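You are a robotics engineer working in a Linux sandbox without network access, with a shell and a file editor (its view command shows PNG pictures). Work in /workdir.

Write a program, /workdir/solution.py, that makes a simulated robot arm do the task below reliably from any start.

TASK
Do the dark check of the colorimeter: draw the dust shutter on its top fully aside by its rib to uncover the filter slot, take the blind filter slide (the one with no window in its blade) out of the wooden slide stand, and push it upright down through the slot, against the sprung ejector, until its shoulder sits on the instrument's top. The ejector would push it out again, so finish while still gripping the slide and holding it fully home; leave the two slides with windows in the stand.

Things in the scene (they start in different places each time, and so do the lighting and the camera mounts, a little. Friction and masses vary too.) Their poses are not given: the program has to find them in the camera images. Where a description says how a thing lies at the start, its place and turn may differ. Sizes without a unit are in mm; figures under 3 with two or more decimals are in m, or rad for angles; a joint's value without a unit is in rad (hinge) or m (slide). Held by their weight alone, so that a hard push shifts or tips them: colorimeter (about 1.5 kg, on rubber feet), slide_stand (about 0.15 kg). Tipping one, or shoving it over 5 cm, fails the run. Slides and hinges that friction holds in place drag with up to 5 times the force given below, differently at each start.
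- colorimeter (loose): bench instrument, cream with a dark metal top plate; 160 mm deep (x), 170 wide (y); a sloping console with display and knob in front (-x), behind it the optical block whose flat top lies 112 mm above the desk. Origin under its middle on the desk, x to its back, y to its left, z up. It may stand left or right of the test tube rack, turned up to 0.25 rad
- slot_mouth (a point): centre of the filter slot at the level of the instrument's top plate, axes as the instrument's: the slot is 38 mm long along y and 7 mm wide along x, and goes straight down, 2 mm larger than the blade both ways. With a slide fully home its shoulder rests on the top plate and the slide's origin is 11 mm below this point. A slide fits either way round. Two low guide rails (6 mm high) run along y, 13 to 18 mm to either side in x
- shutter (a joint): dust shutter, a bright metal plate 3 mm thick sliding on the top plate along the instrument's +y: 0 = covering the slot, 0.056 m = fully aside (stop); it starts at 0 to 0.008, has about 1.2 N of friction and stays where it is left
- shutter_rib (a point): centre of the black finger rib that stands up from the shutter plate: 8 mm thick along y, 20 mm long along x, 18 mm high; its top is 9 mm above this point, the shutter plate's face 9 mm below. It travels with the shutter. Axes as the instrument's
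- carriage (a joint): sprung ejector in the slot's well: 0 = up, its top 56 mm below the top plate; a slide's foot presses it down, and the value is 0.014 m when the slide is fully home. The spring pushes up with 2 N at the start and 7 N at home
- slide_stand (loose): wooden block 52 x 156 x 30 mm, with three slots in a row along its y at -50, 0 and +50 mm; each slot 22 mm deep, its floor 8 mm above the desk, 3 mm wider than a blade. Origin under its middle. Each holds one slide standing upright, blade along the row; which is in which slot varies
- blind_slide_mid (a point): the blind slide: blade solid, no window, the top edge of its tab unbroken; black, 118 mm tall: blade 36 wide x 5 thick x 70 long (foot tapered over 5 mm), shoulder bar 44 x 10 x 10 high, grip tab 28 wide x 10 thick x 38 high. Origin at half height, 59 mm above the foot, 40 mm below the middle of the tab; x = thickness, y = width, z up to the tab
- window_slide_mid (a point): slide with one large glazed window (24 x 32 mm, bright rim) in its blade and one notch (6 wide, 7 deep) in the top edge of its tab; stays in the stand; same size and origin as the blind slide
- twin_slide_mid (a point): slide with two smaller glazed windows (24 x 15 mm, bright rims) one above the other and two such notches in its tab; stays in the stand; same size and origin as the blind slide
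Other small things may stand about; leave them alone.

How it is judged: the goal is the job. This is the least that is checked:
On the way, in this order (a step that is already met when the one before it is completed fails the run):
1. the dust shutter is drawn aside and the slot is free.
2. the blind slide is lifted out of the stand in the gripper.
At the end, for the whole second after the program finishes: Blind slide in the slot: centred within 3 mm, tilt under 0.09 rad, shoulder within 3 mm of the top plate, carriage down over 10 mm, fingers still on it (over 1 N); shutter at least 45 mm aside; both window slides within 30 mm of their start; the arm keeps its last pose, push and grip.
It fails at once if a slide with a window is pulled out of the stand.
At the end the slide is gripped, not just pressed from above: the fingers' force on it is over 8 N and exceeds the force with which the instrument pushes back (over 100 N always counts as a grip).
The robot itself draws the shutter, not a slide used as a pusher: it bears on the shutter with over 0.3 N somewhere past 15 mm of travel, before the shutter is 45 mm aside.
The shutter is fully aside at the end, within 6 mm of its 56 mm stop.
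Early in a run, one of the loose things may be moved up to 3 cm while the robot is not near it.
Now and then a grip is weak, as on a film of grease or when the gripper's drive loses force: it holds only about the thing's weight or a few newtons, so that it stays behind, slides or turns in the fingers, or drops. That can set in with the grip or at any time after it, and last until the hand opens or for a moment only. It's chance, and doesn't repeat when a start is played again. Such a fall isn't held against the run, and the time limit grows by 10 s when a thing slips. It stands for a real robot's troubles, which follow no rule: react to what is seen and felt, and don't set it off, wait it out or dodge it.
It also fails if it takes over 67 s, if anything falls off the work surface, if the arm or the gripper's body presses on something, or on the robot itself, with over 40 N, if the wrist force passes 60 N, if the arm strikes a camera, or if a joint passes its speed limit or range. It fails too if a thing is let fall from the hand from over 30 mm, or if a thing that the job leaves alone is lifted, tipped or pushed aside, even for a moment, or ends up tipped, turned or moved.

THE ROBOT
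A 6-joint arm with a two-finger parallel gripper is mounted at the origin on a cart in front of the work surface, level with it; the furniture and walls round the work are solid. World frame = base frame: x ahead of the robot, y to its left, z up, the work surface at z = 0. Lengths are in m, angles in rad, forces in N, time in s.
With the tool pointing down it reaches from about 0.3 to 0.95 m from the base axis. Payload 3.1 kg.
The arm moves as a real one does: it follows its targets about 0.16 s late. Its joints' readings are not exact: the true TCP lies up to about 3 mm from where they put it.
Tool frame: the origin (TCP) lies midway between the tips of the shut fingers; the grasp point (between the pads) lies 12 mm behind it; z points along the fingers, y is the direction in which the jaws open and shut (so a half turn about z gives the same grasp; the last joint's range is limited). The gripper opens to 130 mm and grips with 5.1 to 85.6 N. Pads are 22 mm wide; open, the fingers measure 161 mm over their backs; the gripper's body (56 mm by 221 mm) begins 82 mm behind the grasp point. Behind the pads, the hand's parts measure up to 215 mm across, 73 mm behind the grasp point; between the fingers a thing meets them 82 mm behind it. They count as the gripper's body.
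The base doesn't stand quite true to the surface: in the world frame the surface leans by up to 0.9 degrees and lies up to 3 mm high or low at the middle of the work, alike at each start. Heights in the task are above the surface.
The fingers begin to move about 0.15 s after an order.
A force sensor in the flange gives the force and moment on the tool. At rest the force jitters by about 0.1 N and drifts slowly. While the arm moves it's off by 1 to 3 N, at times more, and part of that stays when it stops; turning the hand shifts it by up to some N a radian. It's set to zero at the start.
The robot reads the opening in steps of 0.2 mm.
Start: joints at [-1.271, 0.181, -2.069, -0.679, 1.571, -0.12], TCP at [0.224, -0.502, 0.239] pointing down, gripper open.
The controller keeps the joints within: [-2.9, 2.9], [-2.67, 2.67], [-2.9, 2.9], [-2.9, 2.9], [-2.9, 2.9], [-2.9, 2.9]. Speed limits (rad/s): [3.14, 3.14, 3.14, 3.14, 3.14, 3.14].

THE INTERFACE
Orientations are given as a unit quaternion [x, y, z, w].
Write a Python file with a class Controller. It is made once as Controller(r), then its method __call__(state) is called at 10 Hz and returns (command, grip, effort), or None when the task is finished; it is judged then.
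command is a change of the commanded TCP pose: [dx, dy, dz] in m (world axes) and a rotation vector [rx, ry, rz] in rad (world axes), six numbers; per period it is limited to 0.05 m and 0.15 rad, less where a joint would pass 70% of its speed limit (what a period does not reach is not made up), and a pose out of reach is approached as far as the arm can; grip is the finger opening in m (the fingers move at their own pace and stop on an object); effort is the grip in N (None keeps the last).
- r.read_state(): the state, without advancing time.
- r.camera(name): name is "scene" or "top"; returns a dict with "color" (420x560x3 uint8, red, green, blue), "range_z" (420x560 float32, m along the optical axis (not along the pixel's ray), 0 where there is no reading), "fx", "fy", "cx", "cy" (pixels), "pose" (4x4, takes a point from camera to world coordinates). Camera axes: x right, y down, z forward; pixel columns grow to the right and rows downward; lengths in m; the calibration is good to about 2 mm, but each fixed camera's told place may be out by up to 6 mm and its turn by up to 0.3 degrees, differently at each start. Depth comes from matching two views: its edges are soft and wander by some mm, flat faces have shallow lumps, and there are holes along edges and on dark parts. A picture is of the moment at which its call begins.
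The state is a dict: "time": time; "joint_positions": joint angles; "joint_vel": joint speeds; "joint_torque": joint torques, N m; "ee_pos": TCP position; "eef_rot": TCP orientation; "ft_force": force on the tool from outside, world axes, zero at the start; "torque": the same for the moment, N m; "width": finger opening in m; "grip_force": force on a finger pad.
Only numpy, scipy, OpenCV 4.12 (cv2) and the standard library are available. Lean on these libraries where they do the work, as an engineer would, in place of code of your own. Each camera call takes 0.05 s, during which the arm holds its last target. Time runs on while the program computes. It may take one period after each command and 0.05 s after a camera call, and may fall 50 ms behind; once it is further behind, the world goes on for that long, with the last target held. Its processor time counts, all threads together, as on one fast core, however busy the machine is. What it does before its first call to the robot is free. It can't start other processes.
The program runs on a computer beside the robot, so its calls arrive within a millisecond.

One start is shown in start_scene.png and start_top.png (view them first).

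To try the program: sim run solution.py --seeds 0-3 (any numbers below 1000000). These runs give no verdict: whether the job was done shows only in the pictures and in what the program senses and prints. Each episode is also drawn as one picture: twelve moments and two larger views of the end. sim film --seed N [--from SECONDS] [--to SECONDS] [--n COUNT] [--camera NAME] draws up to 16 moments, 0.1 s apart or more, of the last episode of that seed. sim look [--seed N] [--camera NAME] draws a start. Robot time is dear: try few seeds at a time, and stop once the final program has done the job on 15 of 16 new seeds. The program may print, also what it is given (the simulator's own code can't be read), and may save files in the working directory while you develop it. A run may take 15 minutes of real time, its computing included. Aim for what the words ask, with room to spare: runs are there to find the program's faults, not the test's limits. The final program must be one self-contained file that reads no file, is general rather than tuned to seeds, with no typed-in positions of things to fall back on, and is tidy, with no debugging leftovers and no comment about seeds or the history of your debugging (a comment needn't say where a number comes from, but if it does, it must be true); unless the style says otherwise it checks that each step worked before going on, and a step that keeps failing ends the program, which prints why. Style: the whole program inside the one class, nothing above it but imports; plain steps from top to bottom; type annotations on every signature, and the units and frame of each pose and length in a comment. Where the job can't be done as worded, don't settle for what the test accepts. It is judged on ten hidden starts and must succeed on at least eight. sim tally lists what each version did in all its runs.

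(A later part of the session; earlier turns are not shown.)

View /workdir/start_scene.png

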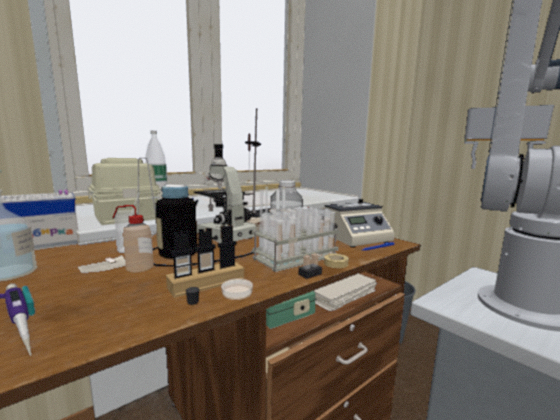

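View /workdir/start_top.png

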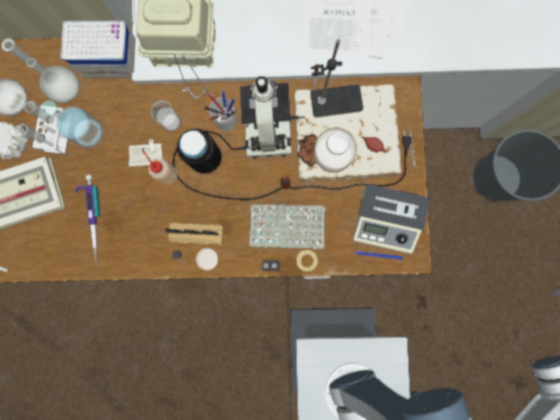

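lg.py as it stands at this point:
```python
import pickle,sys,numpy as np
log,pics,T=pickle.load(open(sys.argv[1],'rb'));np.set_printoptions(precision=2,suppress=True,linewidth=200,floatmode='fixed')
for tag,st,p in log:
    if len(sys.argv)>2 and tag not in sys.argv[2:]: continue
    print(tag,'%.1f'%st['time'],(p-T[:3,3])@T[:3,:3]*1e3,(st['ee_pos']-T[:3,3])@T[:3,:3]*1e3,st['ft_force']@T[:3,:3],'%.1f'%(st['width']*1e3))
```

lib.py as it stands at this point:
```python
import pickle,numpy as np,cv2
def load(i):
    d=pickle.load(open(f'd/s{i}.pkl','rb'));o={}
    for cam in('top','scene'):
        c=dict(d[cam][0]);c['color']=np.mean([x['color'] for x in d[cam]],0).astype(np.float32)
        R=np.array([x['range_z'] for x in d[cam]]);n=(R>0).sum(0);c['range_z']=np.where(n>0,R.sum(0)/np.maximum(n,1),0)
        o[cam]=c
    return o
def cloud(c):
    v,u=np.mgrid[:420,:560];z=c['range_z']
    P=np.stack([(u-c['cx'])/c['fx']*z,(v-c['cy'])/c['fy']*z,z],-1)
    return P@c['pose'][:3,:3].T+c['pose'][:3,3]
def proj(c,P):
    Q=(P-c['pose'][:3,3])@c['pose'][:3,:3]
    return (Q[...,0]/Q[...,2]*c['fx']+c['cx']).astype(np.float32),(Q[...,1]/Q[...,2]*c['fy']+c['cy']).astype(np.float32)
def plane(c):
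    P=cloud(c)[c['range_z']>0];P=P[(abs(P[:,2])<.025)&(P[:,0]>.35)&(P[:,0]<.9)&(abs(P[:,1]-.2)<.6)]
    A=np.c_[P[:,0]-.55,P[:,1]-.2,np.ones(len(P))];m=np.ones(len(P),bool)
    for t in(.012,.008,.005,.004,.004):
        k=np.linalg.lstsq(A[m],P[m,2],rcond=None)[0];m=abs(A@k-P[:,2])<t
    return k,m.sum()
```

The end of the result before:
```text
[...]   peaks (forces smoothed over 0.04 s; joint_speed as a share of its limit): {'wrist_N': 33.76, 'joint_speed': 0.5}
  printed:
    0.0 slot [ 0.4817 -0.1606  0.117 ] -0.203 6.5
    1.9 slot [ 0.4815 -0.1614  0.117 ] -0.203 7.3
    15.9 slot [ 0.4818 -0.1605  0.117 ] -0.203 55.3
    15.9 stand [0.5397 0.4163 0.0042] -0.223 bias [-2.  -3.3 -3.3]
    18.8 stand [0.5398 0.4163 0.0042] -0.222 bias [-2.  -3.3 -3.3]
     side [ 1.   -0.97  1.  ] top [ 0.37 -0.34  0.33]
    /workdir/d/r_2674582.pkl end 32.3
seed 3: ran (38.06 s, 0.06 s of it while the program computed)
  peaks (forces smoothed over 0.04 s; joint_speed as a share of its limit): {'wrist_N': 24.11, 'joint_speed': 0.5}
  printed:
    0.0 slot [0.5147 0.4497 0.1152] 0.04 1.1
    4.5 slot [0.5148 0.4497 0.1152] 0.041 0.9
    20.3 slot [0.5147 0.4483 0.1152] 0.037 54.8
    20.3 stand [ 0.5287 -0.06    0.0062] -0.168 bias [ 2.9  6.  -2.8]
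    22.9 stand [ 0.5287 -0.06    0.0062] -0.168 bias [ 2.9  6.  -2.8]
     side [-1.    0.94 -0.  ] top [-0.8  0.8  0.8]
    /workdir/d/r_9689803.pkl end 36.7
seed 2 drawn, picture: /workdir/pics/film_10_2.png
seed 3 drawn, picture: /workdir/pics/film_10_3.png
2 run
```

```bash
cd /workdir; cat > lg.py <<'E'
import pickle,sys,numpy as np
log,pics,T=pickle.load(open(sys.argv[1],'rb'));a,b=map(float,sys.argv[2:4])
f=lambda v:' '.join('%6.1f'%x for x in v)
for tag,st,p in log:
    if a<=st['time']<=b: print('%-22s %4.1f|'%(tag[-22:],st['time']),f((p-T[:3,3])@T[:3,:3]*1e3),'|',f((st['ee_pos']-T[:3,3])@T[:3,:3]*1e3),'|',f(st['ft_force']@T[:3,:3]),'| %.1f %.0f'%(st['width']*1e3,st['grip_force']))
E
python3 lg.py d/r_2674582.pkl 3 15;python3 lg.py d/r_2674582.pkl 20.5 25 | awk 'NR%2'
cat > v7.py <<'E'
import pickle,numpy as np,cv2
from lib import proj
rows=[]
for f in('2674582','9689803'):
    log,pics,T=pickle.load(open(f'd/r_{f}.pkl','rb'));r=[]
    for n,st,v in pics[-4:]:
        u,w=map(int,proj(v,st['ee_pos']));w=max(w,40)
        r.append(cv2.resize(v['color'][w-40:w+70,u-35:u+35,::-1],None,fx=6,fy=6,interpolation=cv2.INTER_NEAREST))
    rows.append(np.hstack(r))
cv2.imwrite('a.png',np.vstack(rows))
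E
python3 v7.py
```

View /workdir/a.png

```text
_shutter/feel_rib/move  3.0|  -38.8   10.0   28.8 |  -42.9    9.2   41.7 |    0.6    1.7    0.3 | 5.0 0
_shutter/feel_rib/move  3.1|  -38.8   10.0   22.3 |  -39.3   10.0   38.8 |   -0.8    2.1   -0.4 | 5.0 0
_shutter/feel_rib/move  3.2|  -38.8   10.0   19.3 |  -36.1   10.0   35.4 |   -0.2    1.3    1.3 | 5.0 0
rib/touch/settle/pause  3.3|  -38.8   10.0   19.3 |  -36.4   10.1   29.0 |    0.1    1.1    0.1 | 5.0 0
rib/touch/settle/pause  3.4|  -38.8   10.0   19.3 |  -36.9    9.8   24.5 |   -0.2    1.9   -0.2 | 5.0 0
rib/touch/settle/pause  3.5|  -38.8   10.0   19.3 |  -37.3    8.6   22.8 |   -0.3    1.7    0.3 | 5.0 0
/feel_rib/touch/settle  3.6|  -38.8   10.0   19.3 |  -37.3    8.8   22.4 |   -0.3    1.6    0.6 | 5.0 0
/feel_rib/touch/settle  3.7|  -38.8   10.0   19.3 |  -37.3    9.3   22.2 |   -0.2    1.4    0.6 | 5.0 0
/feel_rib/touch/settle  3.8|  -38.8   10.0   19.3 |  -37.6    9.9   21.6 |   -0.2    1.9    0.9 | 5.0 0
/feel_rib/touch/settle  3.9|  -38.8   10.0   19.3 |  -38.0   10.3   20.7 |   -0.4    1.8    0.6 | 5.0 0
shutter/feel_rib/touch  4.0|  -38.8   10.0   17.9 |  -38.4   10.5   20.0 |   -0.1    2.2    0.4 | 5.0 0
shutter/feel_rib/touch  4.1|  -38.8   10.0   16.5 |  -38.6   10.7   19.3 |    0.0    1.5    0.4 | 5.0 0
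shutter/feel_rib/touch  4.2|  -38.8   10.0   15.1 |  -38.8   10.7   18.2 |   -0.6    1.7    0.6 | 5.0 0
shutter/feel_rib/touch  4.3|  -38.8   10.0   13.7 |  -38.9   10.6   16.8 |    0.1    1.8    0.3 | 5.0 0
shutter/feel_rib/touch  4.4|  -38.8   10.0   12.3 |  -39.0   10.4   15.5 |   -0.2    1.9    0.2 | 5.0 0
shutter/feel_rib/touch  4.5|  -38.8   10.0   10.9 |  -39.0   10.2   14.2 |   -0.6    2.5    0.9 | 5.0 0
shutter/feel_rib/touch  4.6|  -38.8   10.0    9.5 |  -38.9   10.1   12.9 |   -0.1    2.0    0.7 | 5.0 0
shutter/feel_rib/touch  4.7|  -38.8   10.0    8.1 |  -38.9   10.1   11.6 |   -0.3    1.5    0.9 | 5.0 0
shutter/feel_rib/touch  4.8|  -38.8   10.0    6.7 |  -38.9   10.0   10.2 |    0.0    2.1    0.2 | 5.0 0
shutter/feel_rib/touch  4.9|  -38.8   10.0    5.3 |  -38.8   10.0    8.8 |   -0.2    1.7    0.1 | 5.0 0
shutter/feel_rib/touch  5.0|  -38.8   10.0    3.9 |  -38.8   10.0    7.5 |   -0.5    1.8   -0.5 | 5.0 0
shutter/feel_rib/touch  5.1|  -38.8   10.0    2.5 |  -38.8    9.9    6.0 |    0.3    1.6   -0.3 | 5.0 0
shutter/feel_rib/touch  5.2|  -38.8   10.0    1.1 |  -38.9    9.7    4.6 |   -0.2    2.0   -0.3 | 5.0 0
shutter/feel_rib/touch  5.3|  -38.8   10.0   -0.3 |  -38.9    9.6    3.2 |   -0.6    2.0   -0.2 | 5.0 0
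shutter/feel_rib/touch  5.4|  -38.8   10.0   -1.7 |  -38.9    9.6    1.8 |   -0.8    2.2    0.3 | 5.0 0
shutter/feel_rib/touch  5.5|  -38.8   10.0   -3.1 |  -38.9    9.7    0.4 |   -1.1    1.6    0.2 | 5.0 0
shutter/feel_rib/touch  5.6|  -38.8   10.0    7.9 |  -38.6    9.6   -0.0 |  -15.6    4.0   23.8 | 5.0 12
_shutter/feel_rib/move  5.7|  -36.8   10.0    9.5 |  -38.5    9.6   -0.0 |  -14.3    3.4   22.6 | 5.0 11
_shutter/feel_rib/move  5.8|  -34.8   10.0   11.0 |  -40.3   10.2    2.0 |   -0.7    2.0   -0.4 | 5.0 0
rib/touch/settle/pause  5.9|  -34.8   10.0   11.0 |  -38.7    9.9    6.1 |   -0.2    1.4    0.3 | 5.0 0
rib/touch/settle/pause  6.0|  -34.8   10.0   11.0 |  -36.6    9.4    8.8 |   -0.3    1.6   -0.1 | 5.0 0
rib/touch/settle/pause  6.1|  -34.8   10.0   11.0 |  -35.6    9.3   10.0 |   -0.5    2.0   -0.2 | 5.0 0
/feel_rib/touch/settle  6.2|  -34.8   10.0   11.0 |  -35.3    9.5   10.4 |   -0.1    2.2   -0.3 | 5.0 0
/feel_rib/touch/settle  6.3|  -34.8   10.0   11.0 |  -35.1    9.7   10.7 |    0.1    1.7   -0.4 | 5.0 0
/feel_rib/touch/settle  6.4|  -34.8   10.0   11.0 |  -34.9   10.0   10.9 |   -0.6    1.5   -0.3 | 5.0 0
/feel_rib/touch/settle  6.5|  -34.8   10.0   11.0 |  -34.7   10.1   11.1 |   -0.5    1.5   -0.5 | 5.0 0
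shutter/feel_rib/touch  6.6|  -33.8   10.0   11.0 |  -34.6   10.3   11.2 |   -0.7    1.3   -0.4 | 5.0 0
shutter/feel_rib/touch  6.7|  -32.8   10.0   11.0 |  -34.6   10.3   11.3 |   -0.3    1.7   -0.4 | 5.0 0
shutter/feel_rib/touch  6.8|  -31.8   10.0   11.0 |  -33.9   10.2   11.6 |    0.2    2.1   -0.4 | 5.0 0
shutter/feel_rib/touch  6.9|  -30.8   10.0   11.0 |  -32.9   10.1   12.2 |   -0.5    1.8    0.3 | 5.0 0
shutter/feel_rib/touch  7.0|  -29.8   10.0   11.0 |  -32.0   10.0   12.0 |   -0.2    1.9   -0.0 | 5.0 0
shutter/feel_rib/touch  7.1|  -28.8   10.0   11.0 |  -31.3    9.9   11.4 |   -0.7    1.8    0.1 | 5.0 0
shutter/feel_rib/touch  7.2|  -27.8   10.0   11.0 |  -30.5    9.9   10.8 |   -0.5    1.6    0.3 | 5.0 0
shutter/feel_rib/touch  7.3|  -26.8   10.0   11.0 |  -29.6    9.9   10.4 |   -0.6    1.8    0.3 | 5.0 0
shutter/feel_rib/touch  7.4|  -25.8   10.0   11.0 |  -28.6    9.9   10.3 |   -0.9    1.9    0.0 | 5.0 0
shutter/feel_rib/touch  7.5|  -24.8   10.0   11.0 |  -27.5    9.9   10.3 |   -0.6    1.9    0.0 | 5.0 0
shutter/feel_rib/touch  7.6|  -23.8   10.0   11.0 |  -26.5    9.9   10.5 |   -0.6    1.8    0.3 | 5.0 0
shutter/feel_rib/touch  7.7|  -22.8   10.0   11.0 |  -25.4    9.9   10.7 |   -0.7    2.1   -0.3 | 5.0 0
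shutter/feel_rib/touch  7.8|  -21.8   10.0   11.0 |  -24.4    9.9   10.8 |   -0.9    1.7    0.1 | 5.0 0
shutter/feel_rib/touch  7.9|  -20.8   10.0   11.0 |  -23.4    9.9   10.9 |   -1.2    1.4   -0.2 | 5.0 0
shutter/feel_rib/touch  8.0|  -19.8   10.0   11.0 |  -22.3    9.9   11.0 |   -0.4    1.6    0.3 | 5.0 0
shutter/feel_rib/touch  8.1|  -18.8   10.0   11.0 |  -21.3   10.0   11.1 |   -0.2    1.7    0.9 | 5.0 0
shutter/feel_rib/touch  8.2|  -22.8   10.0   11.0 |  -20.8   10.0   10.8 |   -5.4    1.9    4.2 | 5.0 3
_shutter/draw_rib/move  8.3|  -23.2   10.0   14.0 |  -20.5   10.0   10.8 |   -7.7    1.9    6.1 | 5.0 4
_shutter/draw_rib/move  8.4|  -23.9   10.0   20.5 |  -20.7   10.0   10.9 |   -6.1    1.3    2.3 | 5.0 3
_shutter/draw_rib/move  8.5|  -24.7   10.0   27.0 |  -21.2   11.1   12.7 |    0.6    1.0   -0.5 | 11.4 0
_shutter/draw_rib/move  8.6|  -25.0   10.0   30.0 |  -23.6   12.0   16.7 |   -0.1    1.8   -1.5 | 34.1 0
_shutter/draw_rib/move  8.7|  -21.1   10.6   30.0 |  -24.5   11.6   22.9 |    0.1    1.7   -0.0 | 39.2 0
_shutter/draw_rib/move  8.8|  -12.5   12.0   30.0 |  -24.4   10.9   27.6 |   -0.4    1.6    0.6 | 40.0 0
_shutter/draw_rib/move  8.9|   -3.9   13.4   30.0 |  -22.2   10.3   29.5 |   -1.1    2.2   -0.7 | 40.0 0
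_shutter/draw_rib/move  9.0|    0.0   14.0   30.0 |  -15.8   10.1   31.0 |   -1.9    1.6    0.4 | 40.0 0
_shutter/draw_rib/move  9.1|    0.0   14.0   26.9 |   -8.2   11.5   31.0 |   -0.4    1.4    0.2 | 40.0 0
_shutter/draw_rib/move  9.2|    0.0   14.0   20.0 |   -2.6   13.4   30.5 |    0.5    2.2   -0.7 | 40.0 0
_shutter/draw_rib/move  9.3|    0.0   14.0   13.1 |   -1.2   14.6   27.5 |   -0.8    1.6   -0.5 | 40.0 0
_shutter/draw_rib/move  9.4|    0.0   14.0   10.0 |    1.4   14.7   23.8 |    0.0    2.2    1.5 | 40.0 0
/draw_rib/settle/pause  9.5|    0.0   14.0   10.0 |    1.0   14.6   17.2 |   -0.2    1.1   -0.8 | 40.0 0
/draw_rib/settle/pause  9.6|    0.0   14.0   10.0 |    0.4   14.0   12.4 |    0.0    1.1   -0.6 | 40.0 0
/draw_rib/settle/pause  9.7|    0.0   14.0   10.0 |    0.1   13.1   10.7 |    0.1    1.5    0.3 | 40.0 0
hutter/draw_rib/settle  9.8|    0.0   14.0   10.0 |    0.1   13.1   10.4 |   -0.0    1.8    0.3 | 40.0 0
hutter/draw_rib/settle  9.9|    0.0   14.0   10.0 |    0.1   13.4   10.2 |   -0.4    1.9    0.3 | 40.0 0
hutter/draw_rib/settle 10.0|    0.0   14.0   10.0 |    0.0   13.7   10.1 |   -0.5    1.8    0.4 | 40.0 0
hutter/draw_rib/settle 10.1|    0.0   14.0   10.0 |    0.0   14.1   10.0 |   -0.3    1.8   -0.2 | 40.0 0
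w_rib/close_jaws/pause 10.2|    0.0   14.0   10.0 |   -0.0   14.3    9.9 |   -0.4    1.6    0.2 | 40.0 0
w_rib/close_jaws/pause 10.3|    0.0   14.0   10.0 |   -0.0   14.5    9.9 |   -0.1    1.6   -0.1 | 40.0 0
w_rib/close_jaws/pause 10.4|    0.0   14.0   10.0 |   -0.0   14.5    9.9 |   -0.4    1.7   -0.1 | 33.6 0
w_rib/close_jaws/pause 10.5|    0.0   14.0   10.0 |   -0.1   13.9    9.9 |   -0.2   -2.3   -0.7 | 8.7 2
w_rib/close_jaws/pause 10.6|    0.0   14.0   10.0 |   -0.1   14.0    9.8 |   -0.8   -1.8   -0.2 | 7.8 40
/open_shutter/draw_rib 10.7|    0.0   14.0   10.0 |   -0.1   14.0    9.9 |   -0.5   -2.0   -0.5 | 7.8 40
/open_shutter/draw_rib 10.8|    0.0   14.0   10.0 |   -0.1   14.1    9.8 |   -0.8   -2.9    0.2 | 7.8 40
/open_shutter/draw_rib 10.9|    0.0   14.0   10.0 |   -0.0   14.2    9.8 |   -1.1   -2.9    3.9 | 7.8 40
/open_shutter/draw_rib 11.0|    0.0   14.0   10.0 |   -0.0   14.2    9.7 |   -1.3   -2.8    7.9 | 7.8 40
/open_shutter/draw_rib 11.1|    0.0   14.0   10.0 |   -0.0   14.2    9.7 |   -1.7   -2.8   10.7 | 7.8 40
/open_shutter/draw_rib 11.2|    0.0   16.5   10.0 |   -0.0   14.2    9.7 |   -1.5   -2.6   12.8 | 7.8 40
/open_shutter/draw_rib 11.3|    0.0   19.0   10.0 |   -0.0   14.2    9.7 |   -1.3   -2.8   13.5 | 7.8 40
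/open_shutter/draw_rib 11.4|    0.0   21.5   10.0 |   -0.0   15.0    9.7 |   -0.5   -3.3   13.9 | 7.8 40
/open_shutter/draw_rib 11.5|    0.0   24.0   10.0 |   -0.0   17.0    9.6 |   -1.4   -3.3   14.8 | 7.8 40
/open_shutter/draw_rib 11.6|    0.0   26.5   10.0 |    0.0   19.3    9.6 |   -2.4   -3.0   16.8 | 7.8 40
/open_shutter/draw_rib 11.7|    0.0   29.0   10.0 |    0.1   21.7    9.6 |   -3.3   -2.8   19.0 | 7.8 40
/open_shutter/draw_rib 11.8|    0.0   31.5   10.0 |    0.1   24.2    9.5 |   -4.9   -2.9   21.9 | 7.8 40
/open_shutter/draw_rib 11.9|    0.0   34.0   10.0 |    0.2   26.6    9.5 |   -6.2   -3.1   24.3 | 7.8 40
/open_shutter/draw_rib 12.0|    0.0   36.5   10.0 |    0.2   29.1    9.5 |   -5.9   -3.2   22.7 | 7.8 40
/open_shutter/draw_rib 12.1|    0.0   39.0   10.0 |    0.2   31.6    9.5 |   -5.7   -2.8   19.3 | 7.8 40
/open_shutter/draw_rib 12.2|    0.0   41.5   10.0 |    0.1   34.2    9.5 |   -4.6   -3.3   18.2 | 7.8 40
/open_shutter/draw_rib 12.3|    0.0   44.0   10.0 |    0.1   36.7    9.6 |   -3.8   -3.0   17.2 | 7.8 40
/open_shutter/draw_rib 12.4|    0.0   46.5   10.0 |    0.1   39.2    9.6 |   -3.2   -2.7   16.7 | 7.8 40
/open_shutter/draw_rib 12.5|    0.0   49.0   10.0 |    0.1   41.8    9.6 |   -2.0   -3.8   15.5 | 7.8 40
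/open_shutter/draw_rib 12.6|    0.0   49.8   10.0 |    0.0   44.3    9.6 |   -2.0   -3.6   15.0 | 7.8 40
/open_shutter/draw_rib 12.7|    0.0   50.6   10.0 |    0.0   46.8    9.6 |   -1.0   -3.5   15.9 | 7.8 40
/open_shutter/draw_rib 12.8|    0.0   51.4   10.0 |    0.0   48.3    9.6 |   -0.7   -2.4   15.1 | 7.8 40
/open_shutter/draw_rib 12.9|    0.0   52.2   10.0 |    0.0   49.3    9.6 |   -1.1   -2.8   14.6 | 7.8 40
/open_shutter/draw_rib 13.0|    0.0   53.0   10.0 |    0.0   50.2    9.6 |   -0.6   -3.2   14.3 | 7.8 40
/open_shutter/draw_rib 13.1|    0.0   53.8   10.0 |    0.0   51.0    9.6 |   -0.5   -2.7   14.4 | 7.8 40
/open_shutter/draw_rib 13.2|    0.0   54.6   10.0 |    0.0   51.8    9.6 |   -0.5   -3.0   14.1 | 7.8 40
/open_shutter/draw_rib 13.3|    0.0   55.4   10.0 |    0.0   52.6    9.6 |   -1.0   -2.7   14.4 | 7.8 40
/open_shutter/draw_rib 13.4|    0.0   56.2   10.0 |    0.0   53.4    9.6 |   -0.4   -3.2   14.5 | 7.8 40
/open_shutter/draw_rib 13.5|    0.0   57.0   10.0 |    0.0   54.2    9.6 |   -0.3   -3.1   14.3 | 7.8 40
/open_shutter/draw_rib 13.6|    0.0   57.8   10.0 |    0.0   55.0    9.6 |   -0.7   -3.5   14.1 | 7.8 40
/open_shutter/draw_rib 13.7|    0.0   58.6   10.0 |    0.0   55.9    9.6 |   -0.3   -3.2   13.8 | 7.8 40
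/draw_rib/let_go/pause 13.8|    0.0   56.0    9.6 |    0.0   56.0    9.6 |    0.0   -7.1   13.1 | 7.8 40
/draw_rib/let_go/pause 13.9|    0.0   56.0    9.6 |   -0.0   56.0    9.6 |    1.0   -7.7   13.2 | 7.8 40
/draw_rib/let_go/pause 14.0|    0.0   56.0    9.6 |    0.1   56.0    9.5 |   -2.6   -7.0   13.8 | 7.8 40
/draw_rib/let_go/pause 14.1|    0.0   56.0    9.6 |    0.2   56.0    9.5 |   -4.2   -5.8   14.6 | 7.8 40
/draw_rib/let_go/pause 14.2|    0.0   56.0    9.6 |   -0.8   58.3    8.4 |   -2.3    1.5   -2.2 | 14.2 0
_shutter/draw_rib/move 14.3|   -0.0   56.0   14.3 |   -1.0   60.4    8.2 |    0.1    6.2   -0.5 | 35.1 0
_shutter/draw_rib/move 14.4|   -0.1   56.0   24.6 |   -1.5   58.4    8.0 |    0.0    1.6   -1.1 | 39.4 0
_shutter/draw_rib/move 14.5|   -0.2   55.9   34.9 |   -1.4   57.2   11.1 |   -0.3    1.5   -1.1 | 40.0 0
_shutter/draw_rib/move 14.6|   -0.3   55.9   39.6 |   -0.8   56.8   19.2 |   -0.9    2.1    0.3 | 40.0 0
hutter/stand_back/move 14.7|   -4.3   53.6   41.6 |   -0.3   56.7   28.9 |    0.0    2.0    1.2 | 40.0 0
hutter/stand_back/move 14.8|  -15.4   47.2   47.0 |   -0.5   56.6   35.8 |   -0.5    1.7    0.4 | 40.0 0
hutter/stand_back/move 14.9|  -31.8   37.8   55.1 |   -2.5   56.2   40.5 |    1.1    1.9   -0.2 | 40.0 0
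hutter/stand_back/move 15.0|  -51.6   26.5   64.8 |  -10.1   51.5   45.8 |   -0.4    1.6   -0.3 | 40.0 0
job/take_slide/move    20.6|  -59.1  576.9   52.0 |  -69.9  574.5   55.6 |   -3.1    2.5   -0.5 | 40.0 0
job/take_slide/move    20.8|  -59.1  576.9   45.8 |  -59.1  575.5   52.0 |   -3.4    3.0    0.4 | 40.0 0
job/take_slide/move    20.9|  -59.1  576.9   30.9 |  -58.2  577.7   48.0 |   -2.8    1.9    0.8 | 40.0 0
job/take_slide/move    21.1|  -59.1  576.9   13.1 |  -59.9  579.3   35.0 |   -4.3    1.4    0.4 | 40.0 0
job/take_slide/move    21.4|  -59.1  576.9   -1.8 |  -59.3  577.9   17.3 |   -3.7    2.4    0.4 | 40.0 0
job/take_slide/move    21.6|  -59.1  576.9   -8.0 |  -59.1  577.5    1.6 |   -3.1    2.2   -0.5 | 40.0 0
ake_slide/settle/pause 21.8|  -59.1  576.9   -8.0 |  -59.1  577.4   -6.8 |   -3.6    1.7    0.1 | 40.0 0
job/take_slide/settle  21.9|  -59.1  576.9   -8.0 |  -59.0  577.5   -7.9 |   -3.1    1.9    0.2 | 40.0 0
job/take_slide/settle  22.1|  -59.1  576.9   -8.0 |  -58.9  577.3   -8.0 |   -3.4    1.9    0.9 | 40.0 0
slide/close_jaws/pause 22.4|  -59.1  576.9   -8.0 |  -58.5  576.5   -8.2 |   -3.2    2.2    0.2 | 40.0 0
slide/close_jaws/pause 22.6|  -59.1  576.9   -8.0 |  -59.1  576.8   -8.3 |   -3.1    1.8   -0.1 | 33.6 0
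slide/close_jaws/pause 22.8|  -59.1  576.9   -8.0 |  -59.3  577.0   -8.3 |   -3.3    1.7    0.3 | 9.7 60
job/take_slide/move    22.9|  -59.1  576.9   -3.6 |  -59.4  577.0   -8.3 |   -3.0    2.0    0.2 | 9.7 60
job/take_slide/move    23.1|  -59.1  576.9    6.6 |  -60.2  576.3   -7.3 |   -3.4    1.6   -0.3 | 9.7 60
job/take_slide/move    23.4|  -59.1  576.9   17.9 |  -60.3  576.5    2.4 |   -3.0    2.4   -0.4 | 9.7 60
job/take_slide/move    23.6|  -59.1  576.9   25.8 |  -59.8  577.1   14.7 |   -2.9    1.9   -0.8 | 9.7 60
job/take_slide/move    23.8|  -59.1  576.9   31.9 |  -59.6  577.2   23.7 |   -2.8    2.7    0.0 | 9.7 60
job/take_slide/move    23.9|  -59.1  576.9   64.3 |  -59.9  576.8   29.8 |   -3.7    1.3   -1.8 | 9.7 60
job/take_slide/move    24.1|  -59.1  576.9  111.0 |  -59.7  577.2   55.7 |   -3.1    2.7   -1.9 | 9.7 60
job/take_slide/move    24.4|  -59.1  576.9  152.8 |  -59.5  577.7   99.2 |   -4.5    1.0   -0.5 | 9.7 60
job/take_slide/move    24.6|  -59.1  576.9  171.0 |  -59.5  578.0  142.7 |   -2.5    1.4    1.0 | 9.7 60
move                   24.8|  -62.8  557.2  172.8 |  -60.0  577.6  167.4 |   -3.5    2.5   -0.5 | 9.7 60
move                   24.9|  -72.0  508.8  177.1 |  -62.9  563.4  172.8 |   -3.0    5.5   -1.9 | 9.7 60
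```

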